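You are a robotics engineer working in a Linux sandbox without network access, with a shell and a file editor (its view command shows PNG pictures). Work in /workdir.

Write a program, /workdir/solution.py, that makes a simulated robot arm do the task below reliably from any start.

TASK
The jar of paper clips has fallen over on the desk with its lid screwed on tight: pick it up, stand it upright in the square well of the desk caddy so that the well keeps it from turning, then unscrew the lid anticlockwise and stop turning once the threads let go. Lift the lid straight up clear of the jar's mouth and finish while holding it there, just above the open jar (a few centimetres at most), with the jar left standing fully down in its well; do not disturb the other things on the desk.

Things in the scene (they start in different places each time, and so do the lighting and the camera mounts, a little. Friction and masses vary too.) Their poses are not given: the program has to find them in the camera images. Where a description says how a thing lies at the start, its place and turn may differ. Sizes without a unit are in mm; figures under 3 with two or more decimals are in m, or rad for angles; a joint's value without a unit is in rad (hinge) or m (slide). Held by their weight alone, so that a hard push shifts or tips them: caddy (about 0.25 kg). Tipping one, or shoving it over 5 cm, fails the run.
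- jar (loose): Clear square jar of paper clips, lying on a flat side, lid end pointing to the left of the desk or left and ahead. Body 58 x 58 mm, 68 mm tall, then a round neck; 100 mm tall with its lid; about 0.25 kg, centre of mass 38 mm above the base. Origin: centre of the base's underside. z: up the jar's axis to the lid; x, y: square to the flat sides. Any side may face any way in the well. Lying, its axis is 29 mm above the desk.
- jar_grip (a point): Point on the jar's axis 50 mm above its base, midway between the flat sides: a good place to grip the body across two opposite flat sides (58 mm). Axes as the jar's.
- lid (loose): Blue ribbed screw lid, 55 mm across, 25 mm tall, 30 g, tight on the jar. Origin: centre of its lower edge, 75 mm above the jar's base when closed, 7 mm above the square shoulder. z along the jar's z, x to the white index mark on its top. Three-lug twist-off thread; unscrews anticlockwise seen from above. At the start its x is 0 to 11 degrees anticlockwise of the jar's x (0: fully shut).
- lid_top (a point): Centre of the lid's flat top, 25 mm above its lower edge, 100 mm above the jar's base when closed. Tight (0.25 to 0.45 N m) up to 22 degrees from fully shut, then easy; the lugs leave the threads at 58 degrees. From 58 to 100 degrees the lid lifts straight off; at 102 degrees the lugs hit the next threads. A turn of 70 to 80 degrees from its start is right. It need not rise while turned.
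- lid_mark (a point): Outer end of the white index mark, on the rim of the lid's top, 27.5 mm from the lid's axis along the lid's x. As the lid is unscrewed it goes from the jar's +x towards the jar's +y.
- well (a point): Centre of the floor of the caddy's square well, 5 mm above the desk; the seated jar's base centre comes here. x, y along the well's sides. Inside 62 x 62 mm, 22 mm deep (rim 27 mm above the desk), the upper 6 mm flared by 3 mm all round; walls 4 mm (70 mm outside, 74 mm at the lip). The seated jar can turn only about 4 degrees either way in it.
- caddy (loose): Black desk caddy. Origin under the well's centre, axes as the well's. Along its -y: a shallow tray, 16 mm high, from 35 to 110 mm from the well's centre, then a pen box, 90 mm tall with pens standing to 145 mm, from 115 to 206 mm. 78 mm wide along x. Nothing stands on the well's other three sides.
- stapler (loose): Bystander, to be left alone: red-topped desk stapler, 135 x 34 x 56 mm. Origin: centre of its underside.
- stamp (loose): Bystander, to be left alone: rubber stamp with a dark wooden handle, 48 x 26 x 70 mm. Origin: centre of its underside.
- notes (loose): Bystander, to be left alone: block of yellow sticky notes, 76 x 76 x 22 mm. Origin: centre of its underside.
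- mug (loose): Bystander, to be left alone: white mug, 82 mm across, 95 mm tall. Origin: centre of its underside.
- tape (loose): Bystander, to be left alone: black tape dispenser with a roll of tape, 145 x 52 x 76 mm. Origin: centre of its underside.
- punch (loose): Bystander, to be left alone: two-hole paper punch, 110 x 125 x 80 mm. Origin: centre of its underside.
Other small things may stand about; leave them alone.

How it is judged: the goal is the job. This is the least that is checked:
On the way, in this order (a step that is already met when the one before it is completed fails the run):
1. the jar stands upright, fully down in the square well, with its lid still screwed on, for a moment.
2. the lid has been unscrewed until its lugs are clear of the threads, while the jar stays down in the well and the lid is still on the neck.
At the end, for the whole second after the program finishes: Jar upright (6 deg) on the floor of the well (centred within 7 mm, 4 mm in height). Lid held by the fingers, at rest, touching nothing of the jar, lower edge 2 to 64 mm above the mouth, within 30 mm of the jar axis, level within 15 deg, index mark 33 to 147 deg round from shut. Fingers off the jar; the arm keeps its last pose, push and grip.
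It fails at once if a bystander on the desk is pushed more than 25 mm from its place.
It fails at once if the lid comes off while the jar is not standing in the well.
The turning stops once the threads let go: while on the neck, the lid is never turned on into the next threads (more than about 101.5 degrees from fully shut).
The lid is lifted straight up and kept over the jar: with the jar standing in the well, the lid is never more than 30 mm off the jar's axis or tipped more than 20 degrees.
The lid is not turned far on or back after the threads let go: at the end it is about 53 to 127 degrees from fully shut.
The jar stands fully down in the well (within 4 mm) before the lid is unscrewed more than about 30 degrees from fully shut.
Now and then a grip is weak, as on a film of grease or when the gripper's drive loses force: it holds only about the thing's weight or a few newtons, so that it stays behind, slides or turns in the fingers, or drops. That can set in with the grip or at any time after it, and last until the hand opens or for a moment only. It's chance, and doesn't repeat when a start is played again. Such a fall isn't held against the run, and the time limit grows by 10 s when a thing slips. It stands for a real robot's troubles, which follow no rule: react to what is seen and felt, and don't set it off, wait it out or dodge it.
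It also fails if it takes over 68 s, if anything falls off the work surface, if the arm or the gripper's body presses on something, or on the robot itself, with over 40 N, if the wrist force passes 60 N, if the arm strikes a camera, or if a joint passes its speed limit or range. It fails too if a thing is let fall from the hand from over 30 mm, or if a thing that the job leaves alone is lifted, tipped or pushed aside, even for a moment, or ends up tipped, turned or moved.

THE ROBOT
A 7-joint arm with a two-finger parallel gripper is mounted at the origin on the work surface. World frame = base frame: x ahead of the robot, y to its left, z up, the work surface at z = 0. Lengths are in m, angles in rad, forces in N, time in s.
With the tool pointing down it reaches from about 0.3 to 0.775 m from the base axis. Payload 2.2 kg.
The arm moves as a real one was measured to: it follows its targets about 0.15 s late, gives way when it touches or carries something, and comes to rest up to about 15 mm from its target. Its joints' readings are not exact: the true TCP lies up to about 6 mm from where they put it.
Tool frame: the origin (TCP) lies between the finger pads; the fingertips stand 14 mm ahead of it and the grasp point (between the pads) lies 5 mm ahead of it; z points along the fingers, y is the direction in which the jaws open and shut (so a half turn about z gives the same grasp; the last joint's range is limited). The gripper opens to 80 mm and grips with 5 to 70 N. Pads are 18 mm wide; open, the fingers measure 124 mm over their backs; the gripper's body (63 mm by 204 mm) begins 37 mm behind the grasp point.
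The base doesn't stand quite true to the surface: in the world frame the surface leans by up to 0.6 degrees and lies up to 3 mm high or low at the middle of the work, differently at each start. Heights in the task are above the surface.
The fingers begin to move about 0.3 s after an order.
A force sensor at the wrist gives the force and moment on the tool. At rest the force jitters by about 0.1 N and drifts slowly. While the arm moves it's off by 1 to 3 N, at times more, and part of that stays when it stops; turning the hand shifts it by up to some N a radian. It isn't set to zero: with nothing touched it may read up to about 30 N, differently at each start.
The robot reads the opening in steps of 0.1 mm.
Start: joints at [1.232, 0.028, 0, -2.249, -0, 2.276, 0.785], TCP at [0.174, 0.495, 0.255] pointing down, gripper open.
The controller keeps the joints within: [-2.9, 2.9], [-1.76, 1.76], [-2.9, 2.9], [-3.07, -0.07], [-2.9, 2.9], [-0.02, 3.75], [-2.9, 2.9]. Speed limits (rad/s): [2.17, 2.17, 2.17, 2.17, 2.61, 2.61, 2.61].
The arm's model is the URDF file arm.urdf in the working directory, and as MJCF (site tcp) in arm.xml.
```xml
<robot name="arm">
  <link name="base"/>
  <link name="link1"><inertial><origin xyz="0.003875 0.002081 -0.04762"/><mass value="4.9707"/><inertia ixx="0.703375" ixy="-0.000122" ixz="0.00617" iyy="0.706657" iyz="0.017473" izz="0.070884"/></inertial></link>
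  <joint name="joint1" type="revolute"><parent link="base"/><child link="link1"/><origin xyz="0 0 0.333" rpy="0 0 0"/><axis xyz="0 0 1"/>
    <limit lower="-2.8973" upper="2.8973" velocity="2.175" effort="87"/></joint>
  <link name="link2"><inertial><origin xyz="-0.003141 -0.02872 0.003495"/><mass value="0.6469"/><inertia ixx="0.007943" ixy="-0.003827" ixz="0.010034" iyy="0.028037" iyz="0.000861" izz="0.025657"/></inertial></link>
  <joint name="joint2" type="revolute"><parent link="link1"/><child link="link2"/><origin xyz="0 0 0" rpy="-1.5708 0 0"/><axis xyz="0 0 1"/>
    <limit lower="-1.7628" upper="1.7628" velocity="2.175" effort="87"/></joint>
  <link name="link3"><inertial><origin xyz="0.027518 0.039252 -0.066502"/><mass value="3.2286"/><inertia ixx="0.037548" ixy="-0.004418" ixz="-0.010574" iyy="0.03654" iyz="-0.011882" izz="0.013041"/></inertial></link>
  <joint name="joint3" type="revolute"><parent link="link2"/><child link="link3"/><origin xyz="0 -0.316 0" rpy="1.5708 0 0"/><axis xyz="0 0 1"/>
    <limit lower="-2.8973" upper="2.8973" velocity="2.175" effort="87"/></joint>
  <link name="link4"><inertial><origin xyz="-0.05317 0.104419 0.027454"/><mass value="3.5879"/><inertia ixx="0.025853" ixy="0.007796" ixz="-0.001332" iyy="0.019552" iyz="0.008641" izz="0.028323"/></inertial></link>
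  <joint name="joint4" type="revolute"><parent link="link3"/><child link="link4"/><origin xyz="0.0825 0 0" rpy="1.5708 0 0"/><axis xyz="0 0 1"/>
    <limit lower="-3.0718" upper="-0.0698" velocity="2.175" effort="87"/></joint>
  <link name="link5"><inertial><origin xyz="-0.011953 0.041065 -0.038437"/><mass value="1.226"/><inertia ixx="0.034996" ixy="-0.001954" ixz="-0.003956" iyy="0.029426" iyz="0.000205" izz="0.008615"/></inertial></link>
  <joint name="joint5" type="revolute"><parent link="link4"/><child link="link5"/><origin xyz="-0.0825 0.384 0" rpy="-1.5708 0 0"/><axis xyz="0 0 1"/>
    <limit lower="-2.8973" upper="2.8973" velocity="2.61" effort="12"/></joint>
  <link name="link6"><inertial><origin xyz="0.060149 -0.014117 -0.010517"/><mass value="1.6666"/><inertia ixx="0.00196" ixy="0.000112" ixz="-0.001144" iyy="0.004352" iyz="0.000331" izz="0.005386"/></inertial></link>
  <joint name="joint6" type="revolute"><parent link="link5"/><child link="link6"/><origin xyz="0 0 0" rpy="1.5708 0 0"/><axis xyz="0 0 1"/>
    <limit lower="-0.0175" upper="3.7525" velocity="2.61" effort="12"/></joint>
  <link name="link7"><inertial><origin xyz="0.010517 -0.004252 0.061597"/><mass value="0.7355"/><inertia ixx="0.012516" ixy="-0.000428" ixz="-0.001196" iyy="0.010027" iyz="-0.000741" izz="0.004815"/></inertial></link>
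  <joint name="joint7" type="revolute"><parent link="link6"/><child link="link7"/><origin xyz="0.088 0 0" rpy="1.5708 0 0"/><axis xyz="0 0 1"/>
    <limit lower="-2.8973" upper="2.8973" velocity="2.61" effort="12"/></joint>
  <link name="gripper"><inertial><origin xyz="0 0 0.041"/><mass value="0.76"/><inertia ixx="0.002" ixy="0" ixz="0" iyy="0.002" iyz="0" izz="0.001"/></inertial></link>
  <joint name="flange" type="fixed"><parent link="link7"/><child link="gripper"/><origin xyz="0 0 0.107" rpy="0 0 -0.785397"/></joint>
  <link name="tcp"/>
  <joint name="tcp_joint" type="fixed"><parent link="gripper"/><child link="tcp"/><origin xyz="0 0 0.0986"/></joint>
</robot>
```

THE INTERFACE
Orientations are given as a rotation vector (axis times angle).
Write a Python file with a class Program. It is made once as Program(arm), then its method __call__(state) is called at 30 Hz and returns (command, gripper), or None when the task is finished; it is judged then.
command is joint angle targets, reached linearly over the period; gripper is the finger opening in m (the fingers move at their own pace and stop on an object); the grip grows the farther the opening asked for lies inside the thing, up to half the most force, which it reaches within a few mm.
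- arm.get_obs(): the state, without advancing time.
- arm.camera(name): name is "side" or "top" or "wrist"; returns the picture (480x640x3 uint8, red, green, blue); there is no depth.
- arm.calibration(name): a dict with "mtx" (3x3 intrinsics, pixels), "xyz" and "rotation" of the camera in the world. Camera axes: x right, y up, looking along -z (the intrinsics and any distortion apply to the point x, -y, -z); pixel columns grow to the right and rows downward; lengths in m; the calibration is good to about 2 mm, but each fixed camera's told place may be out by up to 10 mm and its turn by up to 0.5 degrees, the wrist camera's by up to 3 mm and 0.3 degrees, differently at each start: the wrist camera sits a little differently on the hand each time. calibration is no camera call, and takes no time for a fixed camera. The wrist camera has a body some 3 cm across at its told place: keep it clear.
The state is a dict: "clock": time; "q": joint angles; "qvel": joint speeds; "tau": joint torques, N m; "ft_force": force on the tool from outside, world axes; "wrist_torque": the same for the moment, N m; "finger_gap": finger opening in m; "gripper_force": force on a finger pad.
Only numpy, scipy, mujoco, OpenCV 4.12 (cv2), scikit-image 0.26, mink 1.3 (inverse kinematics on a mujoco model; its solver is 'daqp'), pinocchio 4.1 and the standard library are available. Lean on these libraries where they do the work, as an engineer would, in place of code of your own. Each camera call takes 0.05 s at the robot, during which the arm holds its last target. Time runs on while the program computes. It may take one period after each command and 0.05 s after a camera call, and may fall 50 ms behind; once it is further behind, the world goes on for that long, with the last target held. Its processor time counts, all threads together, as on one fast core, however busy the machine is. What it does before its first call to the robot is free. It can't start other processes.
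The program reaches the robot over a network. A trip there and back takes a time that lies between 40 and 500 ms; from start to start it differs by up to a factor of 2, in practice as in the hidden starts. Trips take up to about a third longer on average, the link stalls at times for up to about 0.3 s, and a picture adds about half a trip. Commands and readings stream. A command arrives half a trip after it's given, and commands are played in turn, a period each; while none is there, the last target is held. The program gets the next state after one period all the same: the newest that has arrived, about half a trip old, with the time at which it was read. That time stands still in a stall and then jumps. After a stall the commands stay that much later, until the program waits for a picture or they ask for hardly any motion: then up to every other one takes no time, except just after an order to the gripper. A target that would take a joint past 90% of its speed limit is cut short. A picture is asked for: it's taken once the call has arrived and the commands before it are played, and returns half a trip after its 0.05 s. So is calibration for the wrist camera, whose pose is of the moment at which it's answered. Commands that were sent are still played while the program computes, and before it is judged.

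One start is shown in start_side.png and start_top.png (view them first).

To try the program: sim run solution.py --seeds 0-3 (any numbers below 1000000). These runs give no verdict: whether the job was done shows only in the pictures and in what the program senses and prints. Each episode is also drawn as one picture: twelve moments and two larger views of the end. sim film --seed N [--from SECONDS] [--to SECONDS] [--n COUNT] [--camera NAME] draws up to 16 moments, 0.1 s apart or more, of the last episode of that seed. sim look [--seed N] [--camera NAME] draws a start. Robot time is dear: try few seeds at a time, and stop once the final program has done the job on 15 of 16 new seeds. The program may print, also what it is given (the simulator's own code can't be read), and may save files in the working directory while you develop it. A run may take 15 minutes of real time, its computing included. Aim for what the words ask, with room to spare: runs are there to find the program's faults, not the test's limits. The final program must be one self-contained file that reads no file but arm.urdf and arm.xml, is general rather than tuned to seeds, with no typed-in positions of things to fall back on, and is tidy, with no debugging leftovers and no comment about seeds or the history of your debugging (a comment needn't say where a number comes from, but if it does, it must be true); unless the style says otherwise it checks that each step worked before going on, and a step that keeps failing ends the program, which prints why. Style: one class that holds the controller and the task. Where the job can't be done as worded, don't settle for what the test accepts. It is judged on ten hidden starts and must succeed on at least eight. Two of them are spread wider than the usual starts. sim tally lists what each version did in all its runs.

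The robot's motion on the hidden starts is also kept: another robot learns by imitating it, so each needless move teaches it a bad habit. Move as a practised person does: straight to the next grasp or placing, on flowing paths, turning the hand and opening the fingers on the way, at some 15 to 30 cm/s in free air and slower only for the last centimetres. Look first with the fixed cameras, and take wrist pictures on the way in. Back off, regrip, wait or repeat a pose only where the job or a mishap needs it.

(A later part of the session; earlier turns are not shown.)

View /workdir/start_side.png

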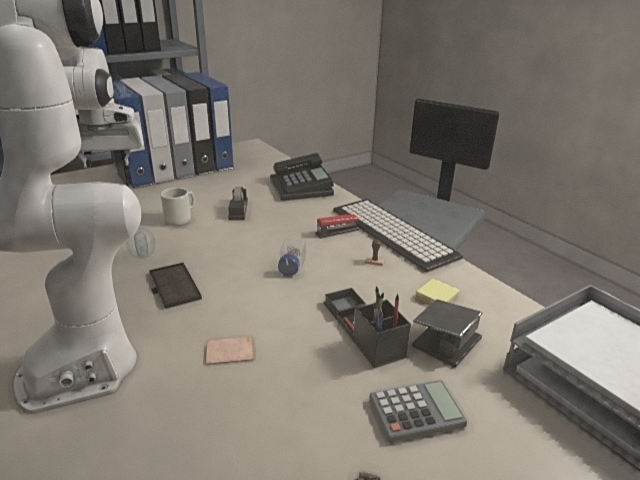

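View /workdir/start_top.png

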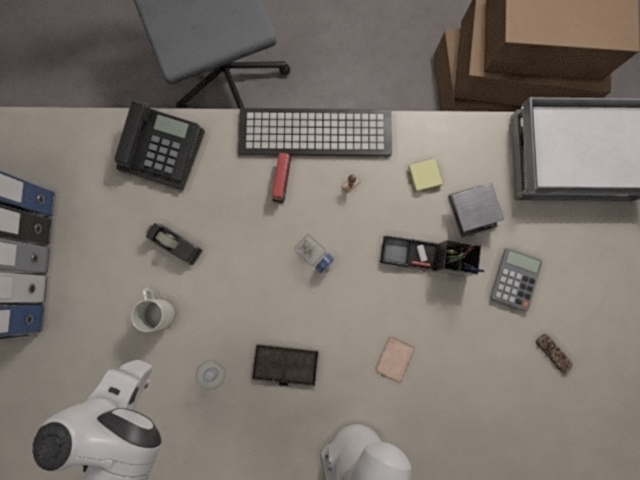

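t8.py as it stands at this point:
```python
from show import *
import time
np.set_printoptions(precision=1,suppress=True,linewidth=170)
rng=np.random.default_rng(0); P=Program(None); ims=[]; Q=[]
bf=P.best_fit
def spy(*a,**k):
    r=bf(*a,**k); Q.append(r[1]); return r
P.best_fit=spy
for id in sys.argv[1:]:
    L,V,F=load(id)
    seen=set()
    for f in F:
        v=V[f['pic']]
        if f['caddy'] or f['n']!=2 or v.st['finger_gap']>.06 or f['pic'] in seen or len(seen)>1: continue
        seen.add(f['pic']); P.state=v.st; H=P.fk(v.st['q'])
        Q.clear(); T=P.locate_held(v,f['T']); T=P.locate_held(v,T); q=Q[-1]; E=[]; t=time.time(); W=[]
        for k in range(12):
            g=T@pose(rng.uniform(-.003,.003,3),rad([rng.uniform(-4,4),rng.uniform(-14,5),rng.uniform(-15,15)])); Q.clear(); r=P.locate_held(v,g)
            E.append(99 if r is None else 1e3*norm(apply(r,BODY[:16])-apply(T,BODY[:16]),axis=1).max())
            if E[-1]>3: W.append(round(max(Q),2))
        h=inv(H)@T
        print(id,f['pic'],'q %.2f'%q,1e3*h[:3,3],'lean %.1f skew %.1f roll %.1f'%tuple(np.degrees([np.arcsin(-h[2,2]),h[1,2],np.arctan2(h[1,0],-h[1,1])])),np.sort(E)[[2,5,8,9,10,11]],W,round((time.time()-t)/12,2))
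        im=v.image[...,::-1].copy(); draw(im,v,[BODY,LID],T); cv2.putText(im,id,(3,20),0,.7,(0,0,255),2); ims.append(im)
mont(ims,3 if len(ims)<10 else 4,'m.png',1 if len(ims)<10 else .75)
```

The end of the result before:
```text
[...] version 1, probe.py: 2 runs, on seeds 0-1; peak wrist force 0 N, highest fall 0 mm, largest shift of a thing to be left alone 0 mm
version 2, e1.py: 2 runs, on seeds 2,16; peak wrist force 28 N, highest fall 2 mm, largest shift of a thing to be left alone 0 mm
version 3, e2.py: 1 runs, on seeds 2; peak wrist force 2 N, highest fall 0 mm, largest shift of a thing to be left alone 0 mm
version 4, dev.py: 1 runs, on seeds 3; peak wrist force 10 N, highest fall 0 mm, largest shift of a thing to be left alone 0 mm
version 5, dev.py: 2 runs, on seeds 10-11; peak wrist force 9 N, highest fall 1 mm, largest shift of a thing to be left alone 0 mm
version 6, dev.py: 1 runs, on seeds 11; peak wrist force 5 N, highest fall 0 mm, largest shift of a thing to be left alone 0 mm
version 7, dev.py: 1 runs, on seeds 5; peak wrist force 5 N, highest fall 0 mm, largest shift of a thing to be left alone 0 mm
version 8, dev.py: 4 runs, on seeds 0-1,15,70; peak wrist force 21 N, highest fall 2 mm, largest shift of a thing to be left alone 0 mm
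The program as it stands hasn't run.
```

```bash
cd /workdir && cat -n solution.py | sed -n '996,$p'; python t8.py 3102 12425 2021
```

View /workdir/m.png

```text
   996	    def best_fit(self, view, parts, guesses, spread, hidden=(), widest=30):
   997	        rough = [(guess, *self.fit(view, parts, guess, spread, (widest, 18, 10, 6), hidden)) for guess in guesses]
   998	        rough.sort(key=lambda item: -item[2])
   999	        return max((self.fit(view, parts, guess, spread, (8, 5, 4, 3), hidden, start)
  1000	                    for guess, start, _ in rough[:3]), key=lambda item: item[1])
  1001	
  1002	    def onto_lid(self, view, jar):
  1003	        """Shift a guess of the jar's pose, level, so that its lid covers the blue in the picture."""
  1004	        mask = cv2.morphologyEx((view.tones[..., 1] > 0.12).astype(np.uint8), cv2.MORPH_OPEN, np.ones((11, 11)))
  1005	        count, _, stats, centres = cv2.connectedComponentsWithStats(mask)
  1006	        if count < 2:
  1007	            return jar
  1008	        seen = unproject(view, centres[1 + stats[1:, cv2.CC_STAT_AREA].argmax()], jar[2, 3])
  1009	        for _ in range(2):
  1010	            cover = cv2.fillConvexPoly(np.zeros_like(mask), hull_of(view, apply(jar, LID)).astype(int), 1)
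  1011	            moments = cv2.moments(cover)
  1012	            middle = jar[:3, 3] if moments["m00"] == 0 else unproject(
  1013	                view, np.array([moments["m10"], moments["m01"]]) / moments["m00"], jar[2, 3])
  1014	            jar = pose(seen - middle) @ jar
  1015	        return jar
  1016	
  1017	    def locate_jar(self, view, guess):
  1018	        """The pose of the jar where it lies or stands, or None."""
  1019	        standing = tilt_of(guess) < rad(40)
  1020	        spread = [0.02, 0.02, 0.005, 0.02, 0.02, 0.3] if standing else [0.003, 0.02, 0.02, 0.2, 0.015, 0.015]
  1021	        centred = self.onto_lid(view, guess)
  1022	        turns = np.outer(rad([0, -30, 30]), Z) if standing else np.outer(rad([0, -9, 9]), X)
  1023	        jar, quality = self.best_fit(view, [BODY, LID], [guess] + [centred @ pose(turn=t) for t in turns], spread)
  1024	        if quality < 0.45:
  1025	            place = centred[:3, 3] * [1, 1, 0]
  1026	            guesses = [pose(place + LID_MID * Z, Z * yaw) for yaw in rad([0, 30, 60])]
  1027	            for yaw, raised in grid(rad(np.arange(0, 360, 24)), rad([-15, 0, 20, 60])):
  1028	                height = JAR_HALF * np.cos(raised) + LID_MID * max(np.sin(raised), 0)
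  1029	                guesses.append(lying(place + height * Z, yaw) @ pose(turn=Y * raised))
  1030	            guesses = [self.onto_lid(view, guess) for guess in guesses]
  1031	            jar, quality = max(self.best_fit(view, [BODY, LID], guesses, [0.02] * 3 + [0.2] * 3),
  1032	                               (jar, quality), key=lambda item: item[1])
  1033	        return jar if quality > 0.35 else None
  1034	
  1035	    def locate_held(self, view, guess):
  1036	        """The pose of the jar in the fingers, where it may have sagged, rolled or swung, or None."""
  1037	        spread = [0.005, 0.003, 0.005, 0.08, 0.12, 0.12]
  1038	        found = None, 0.0
  1039	        for swings, skews in (([-7, 0, 7, 14], [-3, 3]), ([-22, -14, *range(21, 100, 7)], [0])):
  1040	            guesses = [guess @ pose(turn=Z * roll) @ pose(turn=[skew, swing, 0])
  1041	                       for swing, skew, roll in rad(grid(swings, skews, [-13, 0, 13]))]
  1042	            found = max(found, self.best_fit(view, [BODY, LID], guesses, spread), key=lambda item: item[1])
  1043	            if found[1] > 0.55:
  1044	                break
  1045	        return found[0] if found[1] > 0.4 else None
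  1046	
  1047	    def locate_caddy(self, view, jar, rough=False):
  1048	        """Update the caddy's pose from a picture with the jar in front. Returns whether it was seen."""
  1049	        hidden = [hull_of(view, apply(jar, part)) for part in (LID, CLIPS)] + self.fingers(view)
  1050	        level = pose(self.caddy[:3, 3], Z * yaw_of(self.caddy))
  1051	        if rough:
  1052	            guesses = [level @ pose(shift) for shift in 0.014 * np.array([0 * X, X, -X, Y, -Y])]
  1053	        else:
  1054	            guesses = [level @ pose(turn=Z * turn) for turn in rad([0, 8, 18, 30])]
  1055	        shift = 0.02 if rough else 0.005
  1056	        caddy, quality = self.best_fit(view, CADDY, guesses, [shift, shift, 0.004, 0.02, 0.02, 0.05], hidden, 40)
  1057	        if quality > 0.4:
  1058	            self.caddy = caddy
  1059	        return quality > 0.4
  1060	
  1061	    def locate_lid(self, view, guess):
  1062	        """The pose of the loose lid in the fingers; the guess stands unless another fits clearly better."""
  1063	        hidden, spread = self.fingers(view), [0.003, 0.003, 0.003, 0.03, 0.05, 0.01]
  1064	        kept = self.best_fit(view, [LID], [guess], spread, hidden)
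  1065	        guesses = [guess @ pose(-drop * Z, Y * tip) for drop, tip in grid([0, 0.008, 0.016], rad([-20, 0, 20]))]
  1066	        moved = self.best_fit(view, [LID], guesses, spread, hidden)
  1067	        return moved[0] if moved[1] > kept[1] + 0.15 else kept[0]
  1068	
  1069	    def jar_came_up(self, view, jar, lid):
  1070	        """Whether the jar's body fits the picture better under the raised lid than in the well."""
  1071	        hidden = self.fingers(view) + [hull_of(view, apply(lid, LID * [1.06, 1.06, 1]))]
  1072	        down, up = (self.best_fit(view, [BODY], [pose(z * Z) @ jar], [0.003, 0.003, 0.001, 0.01, 0.01, 0.06], hidden)[1]
  1073	                    for z in (0, lid[2, 3] - jar[2, 3]))
  1074	        return up > down + 0.1
  1075	
  1076	    def fingers(self, view):
  1077	        """The parts of a wrist picture that the fingers cover."""
  1078	        reach = self.state["finger_gap"] / 2 + np.array([0, 0.022])
  1079	        return [hull_of(view, apply(self.measured(), grid([-0.01, 0.011], side * reach, [-0.03, 0.011])))
  1080	                for side in (-1, 1)]
  1081	
  1082	    def find_mark(self, view, lid):
  1083	        """The bearing of the white mark on the top of the upright lid, or None."""
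  1084	        bearings = rad(np.arange(-180, 180))
  1085	        spokes = lid[:3, 3] + self.turned(grid(span(0.015, 0.023, 5), [0], [LID_H / 2]), bearings)
  1086	        pixels = project(view, spokes)
  1087	        white = np.median(sample(view.tones[..., 0] - view.tones[..., 1], pixels), axis=1)
  1088	        white = ndimage.uniform_filter1d(white, 7, mode="wrap")
  1089	        stripe = white - np.maximum(np.roll(white, 16), np.roll(white, -16))
  1090	        stripe[(pixels[..., 1] > view.image.shape[0] - 2).any(1)] = 0
  1091	        if stripe.max() < 0.15:
  1092	            return None
  1093	        near = np.abs(wrap(bearings - bearings[stripe.argmax()])) < rad(10)
  1094	        return np.angle(np.sum(near * np.maximum(stripe, 0) * np.exp(1j * bearings)))
3102 2 q 0.36 [-4.7 -0.9 -3. ] lean 23.7 skew -1.6 roll -18.8 [ 0.7  1.8  1.8  1.8 99.  99. ] [np.float64(0.4), np.float64(0.4)] 0.29
12425 2 q 0.33 [ 2.1 -4.4 -1.2] lean 33.8 skew -2.3 roll 7.4 [0.  0.1 1.  1.1 1.2 4.3] [np.float64(0.46)] 0.31
2021 2 q 0.60 [-7.2 -1.2  5.8] lean 51.7 skew -0.3 roll -22.3 [0.3 0.3 0.4 0.4 0.5 0.5] [] 0.12
2021 3 q 0.68 [-5.2 -1.9  5.4] lean 48.5 skew -0.2 roll -23.3 [0.  0.  0.  0.1 0.2 0.2] [] 0.13
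```

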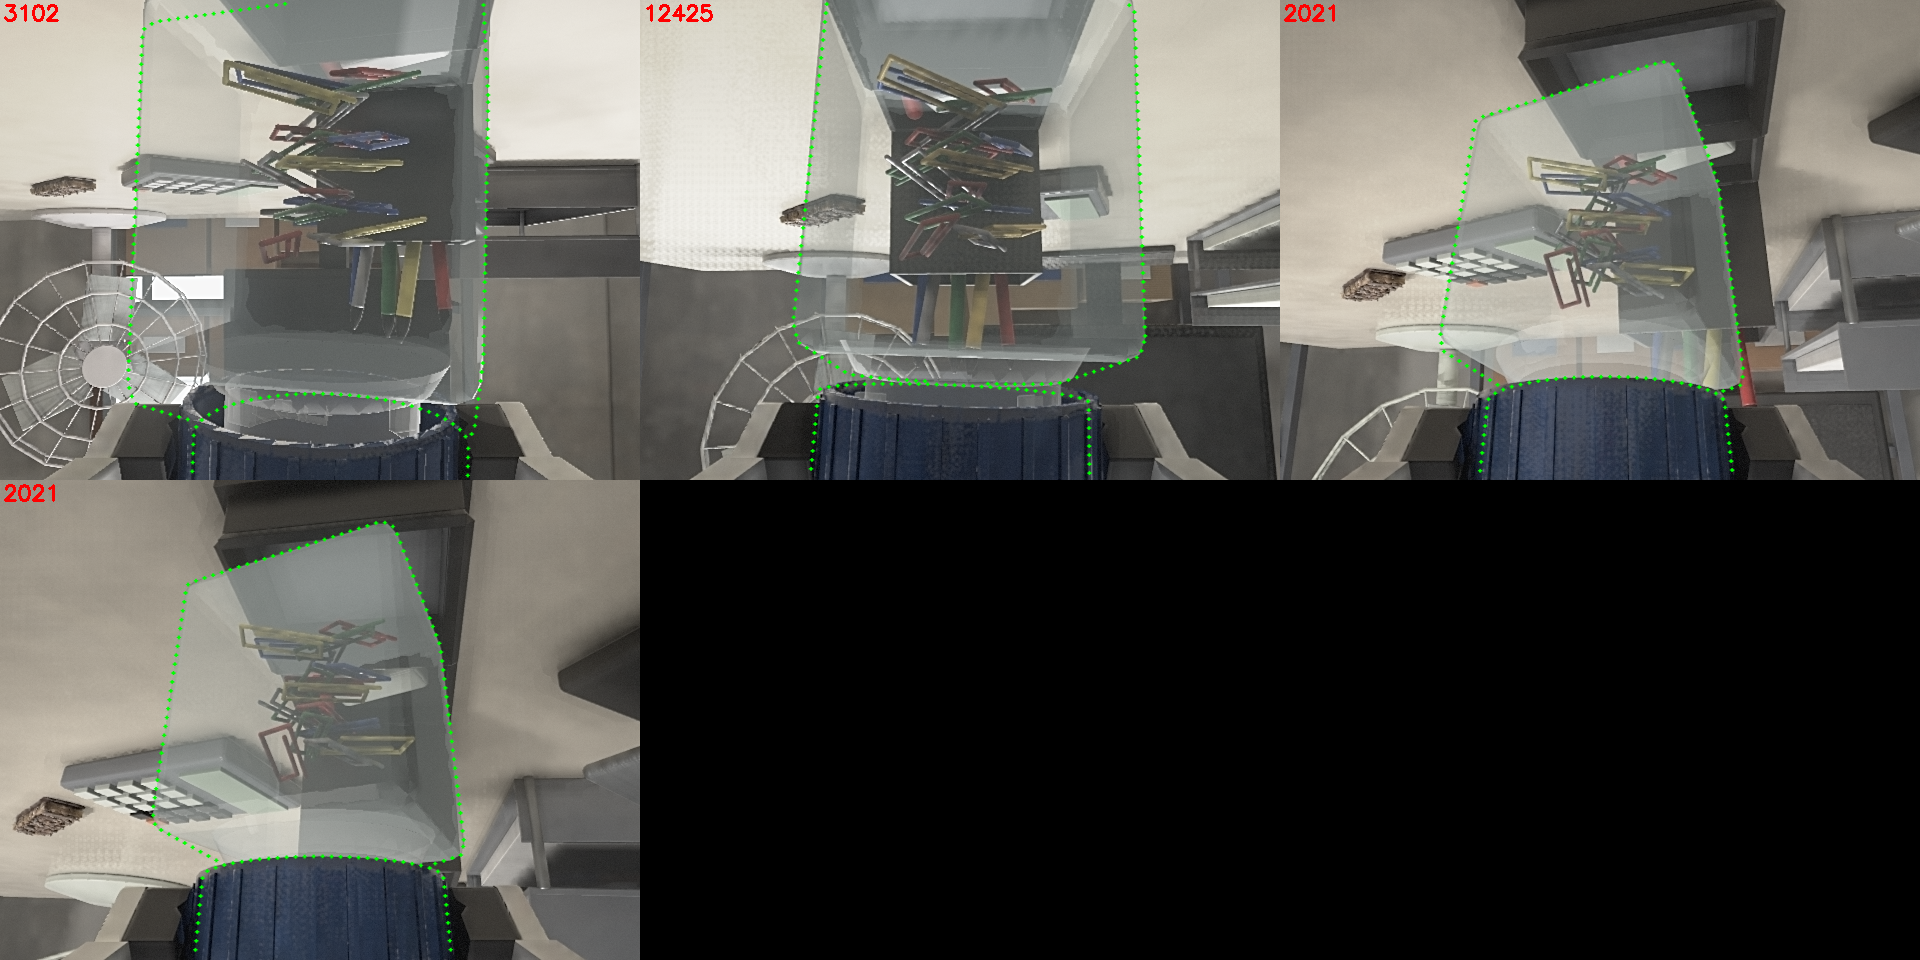

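```bash
cd /workdir && cat t4.py; nproc; (python t4.py 0 40 > a.txt & python t4.py 40 80 > b.txt; wait); cat a.txt b.txt
```

```text
from solution import *
import pickle,time,sys
from mont import mont
D=pickle.load(open('d/probe_0.pkl','rb'))
class A:
    def calibration(s,n): return D[n+'_cal']
    def camera(s,n): return s.im
    def get_obs(s): return D['st']
np.set_printoptions(precision=2,suppress=True,linewidth=170); ims=[]
def scene(i):
    a=A(); a.im=cv2.imread(f'looks/top_{i}.png')[...,::-1].copy(); P=Program(a); P.q=D['st']['q']; return P,P.survey()
if __name__=='__main__':
  for i in range(int(sys.argv[1]),int(sys.argv[2])):
    t=time.process_time(); P,jar=scene(i); t1=time.process_time(); pl=P.plan_grasp(jar); t2=time.process_time()
    s=f"{i} {jar[:3,3]} {np.degrees(np.arctan2(jar[1,2],jar[0,2])):4.0f} cad {np.degrees(yaw_of(P.caddy)):3.0f} t {t1-t:.2f} {t2-t1:.2f}"
    if pl and pl.rest is not None: s+=f' SHIFT {pl.grip[:3,3]} {pl.rest[:2,3]} {np.degrees(np.arctan2(pl.rest[1,2],pl.rest[0,2])):.0f}'
    if pl: print(s,'lean',round(np.degrees(np.arcsin(-pl.grip[2,2]))),'roll %.0f'%np.degrees(np.arcsin(pl.grip[0,1])),'cost %.1f room %.0f'%(pl.cost,1e3*min(1,P.arm_room(pl.q_grasp))),pl.q_grasp,getattr(pl,"q_place",""))
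    else: print(s,'NONE')
    v=P.calibration('top'); im=P.arm.im[...,::-1].copy(); pts=P.obstacles.data; pts=pts[pts[:,2]>.02]; pts=pts[np.argsort(pts[:,2])]
    for p,z in zip(project(v,pts).astype(int),pts[:,2]):
        if 0<=p[0]<640 and 0<=p[1]<480: im[p[1],p[0]]=(0,0,255) if z>.083 else (0,255,255) if z>.06 else (0,255,0) if z>.03 else (255,0,0)
    if pl:
        for p in project(v,apply(pl.jar@pl.grip,HAND_BALLS[:42,:3])): cv2.circle(im,tuple(p.astype(int)),2,(255,0,255),-1)
    ims.append(im[140:410,110:490])
  mont(ims[:40],5,'m.png',1)
4
0 [0.42 0.26 0.03]  165 cad -17 t 0.53 0.09 lean 38 roll 0 cost 2.9 room 37 [ 1.73  0.89 -0.93 -2.55 -0.12  3.36  2.25] [ 1.34  0.69 -0.96 -2.12 -0.16  1.95 -0.06]
1 [0.37 0.34 0.03]  177 cad   2 t 0.54 0.04 lean 38 roll -12 cost 6.9 room 12 [ 1.73  0.86 -0.79 -2.58  0.04  3.65  2.13] [ 0.86  0.92 -1.04 -1.99 -0.2   2.39 -0.48]
2 [0.54 0.08 0.03]  -66 cad  -5 t 0.51 0.05 lean 38 roll 0 cost 3.4 room 21 [ 0.19  0.68 -0.22 -1.95  0.87  2.08 -1.85] [ 0.75  0.25 -0.51 -2.43 -0.87  2.09  0.2 ]
3 [0.48 0.12 0.03]  -54 cad  -1 t 0.63 0.04 lean 45 roll 0 cost 2.6 room 99 [ 0.26  0.66 -0.24 -2.    0.85  1.94 -1.99] [ 0.84  0.85 -1.04 -2.07 -0.15  2.57 -0.65]
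4 [0.5  0.11 0.03]  111 cad   9 t 0.54 0.07 lean 45 roll 0 cost 2.6 room 82 [ 1.51  1.04 -0.97 -2.29  0.17  2.7   2.54] [ 1.38  0.35 -1.21 -2.56 -0.81  2.49 -0.05]
5 [0.46 0.31 0.03]  -75 cad  -9 t 0.53 0.04 lean 45 roll 0 cost 2.5 room 83 [ 0.46  0.61 -0.03 -2.11  1.33  2.33 -1.76] [ 1.07  0.75 -1.   -2.08 -0.17  2.27 -0.36]
6 [0.48 0.29 0.03]   51 cad  10 t 0.51 0.11 lean 45 roll 0 cost 3.7 room 48 [ 0.64  0.96 -0.04 -1.39 -0.17  1.58 -2.57] [ 1.75  0.62 -1.51 -2.77 -0.42  2.72 -0.33]
7 [0.59 0.33 0.03]    9 cad  -8 t 0.55 0.06 lean 31 roll 12 cost 7.3 room 16 [ 0.33  1.14  0.15 -1.01  0.18  1.66 -2.21] [ 1.06  1.08 -1.2  -2.24 -0.16  2.74 -0.58]
8 [0.49 0.26 0.03]   66 cad -10 t 0.51 0.11 lean 45 roll 0 cost 3.6 room 43 [ 0.31  0.94  0.38 -1.51 -0.64  1.6  -2.56] [ 0.45  0.28 -0.27 -2.3  -0.77  2.09  0.14]
9 [0.59 0.1  0.03]  -39 cad -14 t 0.53 0.04 lean 31 roll 0 cost 4.5 room 21 [-0.09  0.83  0.19 -1.61  0.24  2.02 -1.76] [ 0.03  0.54  0.23 -1.96 -0.97  1.67  0.26]
10 [0.65 0.04 0.03]  -54 cad  -9 t 0.49 0.14 SHIFT [ 0.01  0.   -0.06] [0.58 0.15] -29 lean 0 roll -0 cost 0.8 room 57 [ 0.6   0.74 -0.46 -1.88  0.52  2.5   1.54] 
11 [0.58 0.26 0.03]  153 cad   2 t 0.48 0.05 lean 31 roll -12 cost 4.9 room 22 [ 1.06  0.85 -0.56 -2.11  0.24  3.27  1.82] [ 0.49  0.64 -0.64 -2.   -0.86  2.2  -0.05]
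12 [0.48 0.26 0.03] -156 cad   0 t 0.53 0.15 lean 31 roll 0 cost 3.9 room 38 [ 0.63  0.63 -0.13 -2.45 -0.03  3.61  0.94] [ 0.94  0.49 -0.81 -2.3  -0.88  2.22  0.08]
13 [0.47 0.21 0.03] -114 cad   1 t 0.51 0.05 lean 45 roll 0 cost 2.5 room 68 [ 1.26  0.75 -0.89 -2.39  2.15  2.1  -1.68] [ 1.32  1.37 -1.33 -2.14  0.78  2.35 -1.18]
14 [0.57 0.32 0.03]   30 cad -17 t 0.51 0.09 SHIFT [ 0.01  0.   -0.06] [0.51 0.29] 30 lean 0 roll -0 cost 0.5 room 38 [ 0.75  0.61 -0.22 -2.03  0.25  2.62  0.61] 
15 [0.52 0.34 0.03]  159 cad  10 t 0.53 0.02 lean 24 roll -12 cost 7.5 room 17 [ 1.11  0.75 -0.44 -2.15  0.3   3.2   1.73] [ 0.76  0.74 -0.55 -1.83 -0.77  1.93 -0.  ]
16 [0.38 0.3  0.03]  168 cad   8 t 0.44 0.05 lean 31 roll -12 cost 5.6 room 24 [ 1.58  0.73 -0.75 -2.63 -0.04  3.58  2.16] [ 1.49  0.72 -1.1  -2.33 -0.34  2.17 -0.11]
17 [0.57 0.17 0.03]  144 cad   2 t 0.50 0.05 lean 45 roll 0 cost 2.5 room 76 [ 1.39  1.08 -0.93 -2.22 -0.01  3.13  2.29] [ 1.2   0.72 -1.11 -2.26 -0.24  2.5  -0.45]
18 [0.64 0.16 0.03]  -12 cad   6 t 0.49 0.12 lean 31 roll 0 cost 4.9 room 35 [ 0.13  1.11  0.09 -1.06  0.12  1.67 -2.01] [-0.04  0.29 -0.03 -2.38 -1.44  2.13  0.23]
19 [0.6  0.27 0.03]   51 cad  -2 t 0.49 0.09 lean 38 roll -12 cost 5.2 room 37 [ 0.6   1.15 -0.12 -1.03 -0.28  1.59 -2.56] [ 1.19  0.71 -1.1  -2.28 -0.28  2.26 -0.22]
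20 [0.5  0.22 0.03]  132 cad  14 t 0.54 0.11 lean 45 roll 0 cost 2.8 room 66 [ 1.58  0.99 -0.94 -2.24 -0.11  2.84  2.61] [ 1.2   0.82 -1.04 -2.08 -0.16  2.5  -0.57]
21 [0.45 0.29 0.03] -108 cad   5 t 0.52 0.04 lean 45 roll 0 cost 2.6 room 78 [ 1.25  0.68 -0.74 -2.32  2.13  2.22 -1.68] [ 1.33  1.27 -1.27 -1.91  0.51  2.24 -0.91]
22 [0.46 0.11 0.03]  144 cad -16 t 0.56 0.10 lean 45 roll 0 cost 2.7 room 44 [ 1.57  1.04 -0.99 -2.6  -0.08  3.38  2.41] [ 1.29  0.55 -1.14 -2.4  -0.29  2.28 -0.16]
23 [0.52 0.19 0.03]   -9 cad  -8 t 0.56 0.08 lean 45 roll 0 cost 3.0 room 27 [ 0.15  0.9   0.13 -1.5   0.2   1.67 -2.03] [ 0.05  0.46  0.3  -2.01 -0.85  1.86  0.21]
24 [0.46 0.1  0.03]  -78 cad  -6 t 0.57 0.05 lean 38 roll 0 cost 3.7 room 19 [ 0.24  0.49 -0.2  -2.3   1.11  2.28 -1.9 ] [ 0.79  0.28 -0.49 -2.38 -0.79  2.04  0.2 ]
25 [0.6  0.04 0.03]  -36 cad   2 t 0.49 0.03 lean 31 roll 12 cost 8.5 room 9 [-0.27  0.83  0.25 -1.65  0.29  2.07 -2.05] [-0.03  0.26  0.3  -2.44 -1.34  1.98  0.29]
26 [0.42 0.24 0.03]  162 cad  -9 t 0.43 0.08 lean 45 roll 0 cost 2.9 room 66 [ 1.84  1.04 -0.98 -2.59 -0.06  3.4   2.37] [ 1.11  0.7  -1.07 -2.23 -0.23  2.38 -0.36]
27 [0.62 0.27 0.03]  -15 cad -18 t 0.59 0.09 lean 31 roll 0 cost 4.4 room 27 [ 0.25  1.13  0.13 -1.03  0.18  1.7  -1.83] [ 0.95  1.02 -0.9  -1.6  -0.15  1.81 -0.25]
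28 [0.44 0.24 0.03] -135 cad   9 t 0.58 0.13 lean 45 roll 0 cost 3.7 room 39 [ 0.58  0.46 -0.08 -2.38  2.68  2.63 -2.12] [ 1.47  1.01 -1.26 -2.38  0.33  2.61 -0.9 ]
29 [0.61 0.08 0.03] -102 cad   1 t 0.55 0.05 lean 45 roll 12 cost 4.4 room 22 [-0.08  0.69  0.1  -1.96  1.43  2.47 -1.93] [ 1.26  0.74 -1.21 -2.43 -0.28  2.77 -0.58]
30 [0.55 0.24 0.03] -138 cad   6 t 0.45 0.11 lean 45 roll 0 cost 3.2 room 99 [ 0.5   0.63 -0.07 -2.05  2.47  2.76 -1.9 ] [ 1.56  1.01 -1.3  -2.54  0.43  2.64 -0.96]
31 [0.63 0.33 0.03]   99 cad  13 t 0.60 0.13 lean 38 roll 0 cost 4.1 room 42 [ 1.06  1.33 -0.79 -1.04  0.21  1.87  2.77] [ 0.8   0.07 -0.8  -2.68 -1.42  2.3   0.25]
32 [0.47 0.37 0.03]   75 cad   2 t 0.46 0.09 SHIFT [ 0.01  0.   -0.06] [0.46 0.33] 50 lean 14 roll -0 cost 0.5 room 61 [ 0.89  0.59 -0.26 -2.05 -0.01  2.42  0.14] 
33 [0.63 0.25 0.03]  -75 cad -14 t 0.52 0.05 lean 45 roll 12 cost 5.6 room 15 [ 0.19  0.85  0.05 -1.65  1.12  2.28 -1.78] [ 0.74  0.39 -0.44 -2.18 -0.68  2.12  0.04]
34 [0.51 0.37 0.03]   24 cad   5 t 0.56 0.03 lean 31 roll 12 cost 8.4 room 11 [ 0.46  0.97  0.13 -1.33  0.15  1.78 -2.35] [ 1.37  1.08 -1.24 -2.41 -0.12  2.84 -0.6 ]
35 [0.59 0.14 0.03]   36 cad -13 t 0.43 0.07 lean 31 roll 0 cost 6.6 room 14 [-0.01  0.94  0.39 -1.44 -0.48  1.77 -2.44] [-0.    0.41  0.29 -2.19 -0.97  1.72  0.34]
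36 [0.55 0.28 0.03]  144 cad  11 t 0.58 0.06 lean 45 roll 0 cost 2.6 room 82 [ 1.51  1.09 -0.91 -2.05 -0.04  2.89  2.42] [ 0.66  0.45 -0.71 -2.23 -0.93  2.52 -0.17]
37 [0.59 0.22 0.03]  -81 cad   7 t 0.53 0.12 SHIFT [ 0.01  0.   -0.06] [0.54 0.22] -106 lean -14 roll 0 cost 0.8 room 41 [ 0.62  0.76 -0.14 -1.73 -0.19  2.38 -0.28] 
38 [0.51 0.24 0.03]  -24 cad  15 t 0.60 0.07 lean 45 roll 0 cost 3.1 room 69 [ 0.1   0.89  0.23 -1.58  0.32  1.81 -1.82] [-0.13 -0.02 -0.04 -2.74 -1.53  2.44  0.16]
39 [0.4  0.33 0.03]  165 cad   6 t 0.52 0.03 lean 31 roll -12 cost 8.0 room 8 [ 1.56  0.75 -0.71 -2.48  0.06  3.44  2.13] [ 1.33  0.83 -1.04 -2.13 -0.26  2.12 -0.2 ]
40 [0.6  0.06 0.03]  -96 cad  11 t 0.49 0.05 lean 45 roll 12 cost 5.9 room 15 [-0.11  0.68  0.07 -1.97  1.31  2.38 -1.95] [-0.19  0.08  0.42 -2.6  -1.31  2.3   0.14]
41 [0.66 0.27 0.03]   36 cad  -9 t 0.49 0.09 SHIFT [ 0.01  0.   -0.06] [0.54 0.26] 86 lean -14 roll -0 cost 0.7 room 34 [ 0.66  0.72 -0.26 -1.93  0.66  2.8   0.03] 
42 [0.63 0.1  0.03]  -39 cad  13 t 0.54 0.06 lean 38 roll 0 cost 3.3 room 22 [-0.1   1.02  0.19 -1.28  0.26  1.77 -1.76] [ 0.08  0.35  0.22 -2.24 -1.18  2.03  0.16]
43 [0.54 0.16 0.03]  -36 cad  11 t 0.49 0.07 lean 45 roll 0 cost 2.8 room 31 [-0.09  0.86  0.25 -1.64  0.34  1.86 -1.8 ] [-0.03  0.3   0.25 -2.28 -1.13  2.15  0.09]
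44 [0.53 0.17 0.03]   30 cad  -1 t 0.59 0.09 lean 45 roll 0 cost 3.2 room 59 [ 0.39  0.97 -0.04 -1.36 -0.09  1.55 -2.49] [ 1.03  0.79 -1.04 -2.11 -0.18  2.46 -0.51]
45 [0.61 0.18 0.03]   66 cad  11 t 0.49 0.03 lean 31 roll -12 cost 8.7 room 10 [ 0.17  0.89  0.31 -1.53 -0.81  1.94 -2.57] [ 0.12  0.38  0.28 -2.23 -1.04  1.77  0.31]
46 [0.57 0.12 0.03]  105 cad  -1 t 0.49 0.10 lean 45 roll 0 cost 2.7 room 32 [ 1.36  1.16 -0.98 -1.99  0.24  2.49  2.52] [ 1.27  0.65 -1.29 -2.53 -0.36  2.67 -0.41]
47 [0.52 0.1  0.03] -156 cad   9 t 0.54 0.13 lean 38 roll 0 cost 3.8 room 37 [ 0.35  0.53 -0.12 -2.2   2.6   2.85 -1.93] [ 1.45  1.07 -1.25 -2.37  0.21  2.63 -0.79]
48 [0.41 0.23 0.03]  162 cad   7 t 0.53 0.08 lean 45 roll 0 cost 2.8 room 65 [ 1.85  1.04 -0.98 -2.61 -0.07  3.41  2.38] [ 1.46  0.63 -1.16 -2.38 -0.3   2.46 -0.33]
49 [0.62 0.15 0.03]  -57 cad   6 t 0.65 0.04 lean 45 roll 12 cost 6.3 room 11 [ 0.15  0.9  -0.12 -1.55  0.93  1.92 -1.97] [ 1.    1.01 -1.13 -2.19  0.39  2.89 -1.26]
50 [0.59 0.36 0.03]  -27 cad   3 t 0.48 0.07 lean 38 roll 0 cost 3.8 room 63 [ 0.28  1.2   0.23 -0.97  0.29  1.71 -1.58] [-0.43  0.08  0.47 -2.64 -1.3   2.14  0.27]
51 [0.45 0.13 0.03] -111 cad   8 t 0.52 0.08 lean 45 roll 0 cost 2.8 room 76 [ 0.23  0.44 -0.09 -2.44  1.81  2.42 -1.97] [ 1.33  1.04 -1.24 -2.61  0.78  2.89 -1.42]
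52 [0.58 0.19 0.03]  -30 cad  -1 t 0.45 0.04 lean 38 roll 0 cost 3.8 room 19 [ 0.04  0.93  0.2  -1.46  0.27  1.85 -1.78] [ 0.11  0.27  0.36 -2.36 -0.91  1.87  0.34]
53 [0.52 0.08 0.03]   36 cad   3 t 0.51 0.08 lean 45 roll 0 cost 3.4 room 68 [-0.06  0.89  0.39 -1.59 -0.52  1.61 -2.43] [-0.27  0.3   0.21 -2.29 -1.22  2.23  0.04]
54 [0.43 0.26 0.03] -102 cad   7 t 0.47 0.09 lean 45 roll 0 cost 2.9 room 33 [ 0.39  0.48  0.04 -2.35  1.89  2.52 -1.94] [ 1.44  1.01 -1.28 -2.6   0.52  2.79 -1.13]
55 [0.46 0.19 0.03]  114 cad   1 t 0.51 0.12 lean 45 roll 0 cost 2.8 room 40 [ 1.69  1.04 -0.98 -2.27  0.21  2.6   2.6 ] [ 1.38  0.66 -1.38 -2.65 -0.36  2.75 -0.43]
56 [0.57 0.18 0.03]   93 cad   3 t 0.51 0.06 lean 38 roll -12 cost 5.8 room 17 [ 1.45  1.22 -1.03 -1.92  0.49  2.42  2.69] [ 0.85  0.98 -0.97 -1.78 -0.15  2.23 -0.47]
57 [0.42 0.14 0.03]  120 cad  -9 t 0.55 0.11 lean 45 roll 0 cost 3.1 room 23 [ 1.72  0.93 -0.99 -2.53  0.01  2.85  2.69] [ 1.23  0.61 -1.16 -2.39 -0.3   2.41 -0.28]
58 [0.47 0.14 0.03] -153 cad  -8 t 0.51 0.14 lean 45 roll 0 cost 4.3 room 96 [ 0.47  0.46 -0.17 -2.39  2.81  2.63 -2.12] [ 1.25  1.02 -1.25 -2.27  0.29  2.44 -0.78]
59 [0.56 0.16 0.03]   -6 cad   6 t 0.59 0.06 lean 38 roll 0 cost 3.6 room 29 [ 0.14  0.91  0.09 -1.45  0.13  1.73 -2.1 ] [-0.05  0.21  0.37 -2.45 -1.11  2.    0.27]
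60 [0.42 0.24 0.03]  153 cad -18 t 0.39 0.08 lean 45 roll 0 cost 2.8 room 56 [ 1.85  1.01 -1.   -2.53 -0.15  3.2   2.55] [ 1.21  0.55 -1.31 -2.56 -0.39  2.49 -0.23]
61 [0.49 0.33 0.03]  141 cad   2 t 0.58 0.06 lean 31 roll -12 cost 5.8 room 19 [ 1.5   0.87 -0.78 -2.21  0.07  3.07  2.43] [ 1.15  0.68 -1.   -2.25 -0.5   2.19 -0.08]
62 [0.5  0.35 0.03]   66 cad -11 t 0.56 0.08 lean 45 roll 0 cost 3.5 room 28 [ 0.51  1.14  0.35 -1.09 -0.58  1.41 -2.57] [ 0.78  0.87 -0.96 -1.89 -0.12  2.31 -0.52]
63 [0.53 0.39 0.03]  108 cad  -5 t 0.53 0.14 lean 45 roll 0 cost 4.9 room 15 [ 1.49  1.35 -0.98 -1.36  0.33  1.93  2.72] [ 1.01  0.91 -0.88 -1.69 -0.08  2.06 -0.39]
64 [0.57 0.12 0.03]  -24 cad   2 t 0.47 0.06 lean 45 roll 0 cost 3.1 room 27 [-0.03  0.98  0.16 -1.38  0.24  1.64 -1.93] [-0.18  0.27  0.29 -2.33 -1.11  2.13  0.12]
65 [0.51 0.01 0.03]  -48 cad -19 t 0.58 0.05 lean 45 roll -12 cost 4.0 room 28 [-0.25  0.79  0.15 -1.74  0.28  1.79 -1.69] [-0.28  0.44  0.33 -2.04 -0.79  1.81  0.28]
66 [0.51 0.07 0.03]  -54 cad   0 t 0.48 0.05 lean 45 roll 0 cost 2.7 room 30 [ 0.17  0.73 -0.25 -1.87  0.78  1.86 -2.  ] [ 1.06  0.79 -1.03 -2.1  -0.18  2.43 -0.5 ]
67 [0.5  0.16 0.03]  150 cad  11 t 0.46 0.11 lean 45 roll 0 cost 2.7 room 59 [ 1.53  1.05 -0.96 -2.45 -0.06  3.33  2.32] [ 1.21  0.78 -1.1  -2.22 -0.21  2.59 -0.56]
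68 [0.63 0.14 0.03]    3 cad  -6 t 0.49 0.05 lean 31 roll 12 cost 8.2 room 13 [ 0.08  1.04  0.12 -1.19  0.14  1.7  -2.36] [ 0.18  0.33  0.31 -2.31 -1.06  1.8   0.33]
69 [0.5  0.31 0.03]  -81 cad -16 t 0.58 0.04 lean 45 roll 0 cost 2.5 room 99 [ 0.39  0.65  0.02 -2.03  1.33  2.37 -1.7 ] [ 0.75  0.88 -0.94 -1.84 -0.11  2.23 -0.47]
70 [0.61 0.28 0.03]   12 cad  -7 t 0.41 0.13 lean 31 roll 12 cost 6.5 room 53 [ 0.29  1.17  0.12 -0.95  0.14  1.6  -2.3 ] [ 0.01  0.22 -0.01 -2.48 -1.4   2.1   0.27]
71 [0.53 0.33 0.03]   24 cad  -9 t 0.42 0.03 lean 31 roll 12 cost 7.9 room 13 [ 0.45  0.97  0.05 -1.33  0.18  1.75 -2.42] [ 1.51  0.91 -1.11 -2.17 -0.19  2.19 -0.29]
72 [0.66 0.01 0.03]  -12 cad  -8 t 0.69 0.06 lean 31 roll 0 cost 5.0 room 23 [-0.04  1.14  0.04 -1.    0.06  1.61 -2.17] [ 0.03  0.4   0.28 -2.19 -1.    1.75  0.32]
73 [ 0.47 -0.02  0.03] -132 cad   6 t 0.57 0.07 lean 45 roll 0 cost 3.3 room 34 [-0.12  0.44 -0.04 -2.43  1.87  2.46 -1.98] [ 1.44  1.04 -1.28 -2.63  0.67  2.8  -1.25]
74 [0.53 0.22 0.03]   90 cad  15 t 0.58 0.10 lean 45 roll 0 cost 3.5 room 41 [ 1.44  1.26 -1.02 -1.73  0.39  2.04  2.72] [ 1.03  0.88 -1.03 -2.03 -0.12  2.62 -0.72]
75 [0.5  0.13 0.03]  150 cad  16 t 0.55 0.10 lean 45 roll 0 cost 2.8 room 49 [ 1.49  1.05 -0.96 -2.5  -0.03  3.4   2.27] [ 1.11  0.83 -1.09 -2.19 -0.16  2.71 -0.7 ]
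76 [0.62 0.29 0.03]   72 cad -17 t 0.53 0.12 lean 38 roll -12 cost 5.4 room 43 [ 0.43  1.15  0.28 -1.05 -0.78  1.64 -2.66] [ 0.5   0.74 -0.31 -1.59 -0.44  1.65  0.1 ]
77 [0.52 0.29 0.03]  171 cad   2 t 0.53 0.04 lean 45 roll 0 cost 2.3 room 26 [ 1.53  1.05 -0.86 -2.28  0.09  3.42  1.96] [ 1.44  0.63 -1.1  -2.31 -0.26  2.33 -0.27]
78 [0.52 0.35 0.03]   30 cad  -9 t 0.54 0.07 lean 38 roll 0 cost 3.6 room 26 [ 0.59  1.14 -0.03 -1.02  0.06  1.49 -2.32] [ 1.16  0.86 -1.01 -2.   -0.16  2.15 -0.31]
79 [0.55 0.05 0.03]  165 cad   3 t 0.59 0.09 lean 38 roll 0 cost 3.0 room 76 [ 0.75  0.78 -0.54 -2.42  0.08  3.66  1.41] [ 0.72  0.25 -0.8  -2.51 -1.22  2.36  0.15]
```

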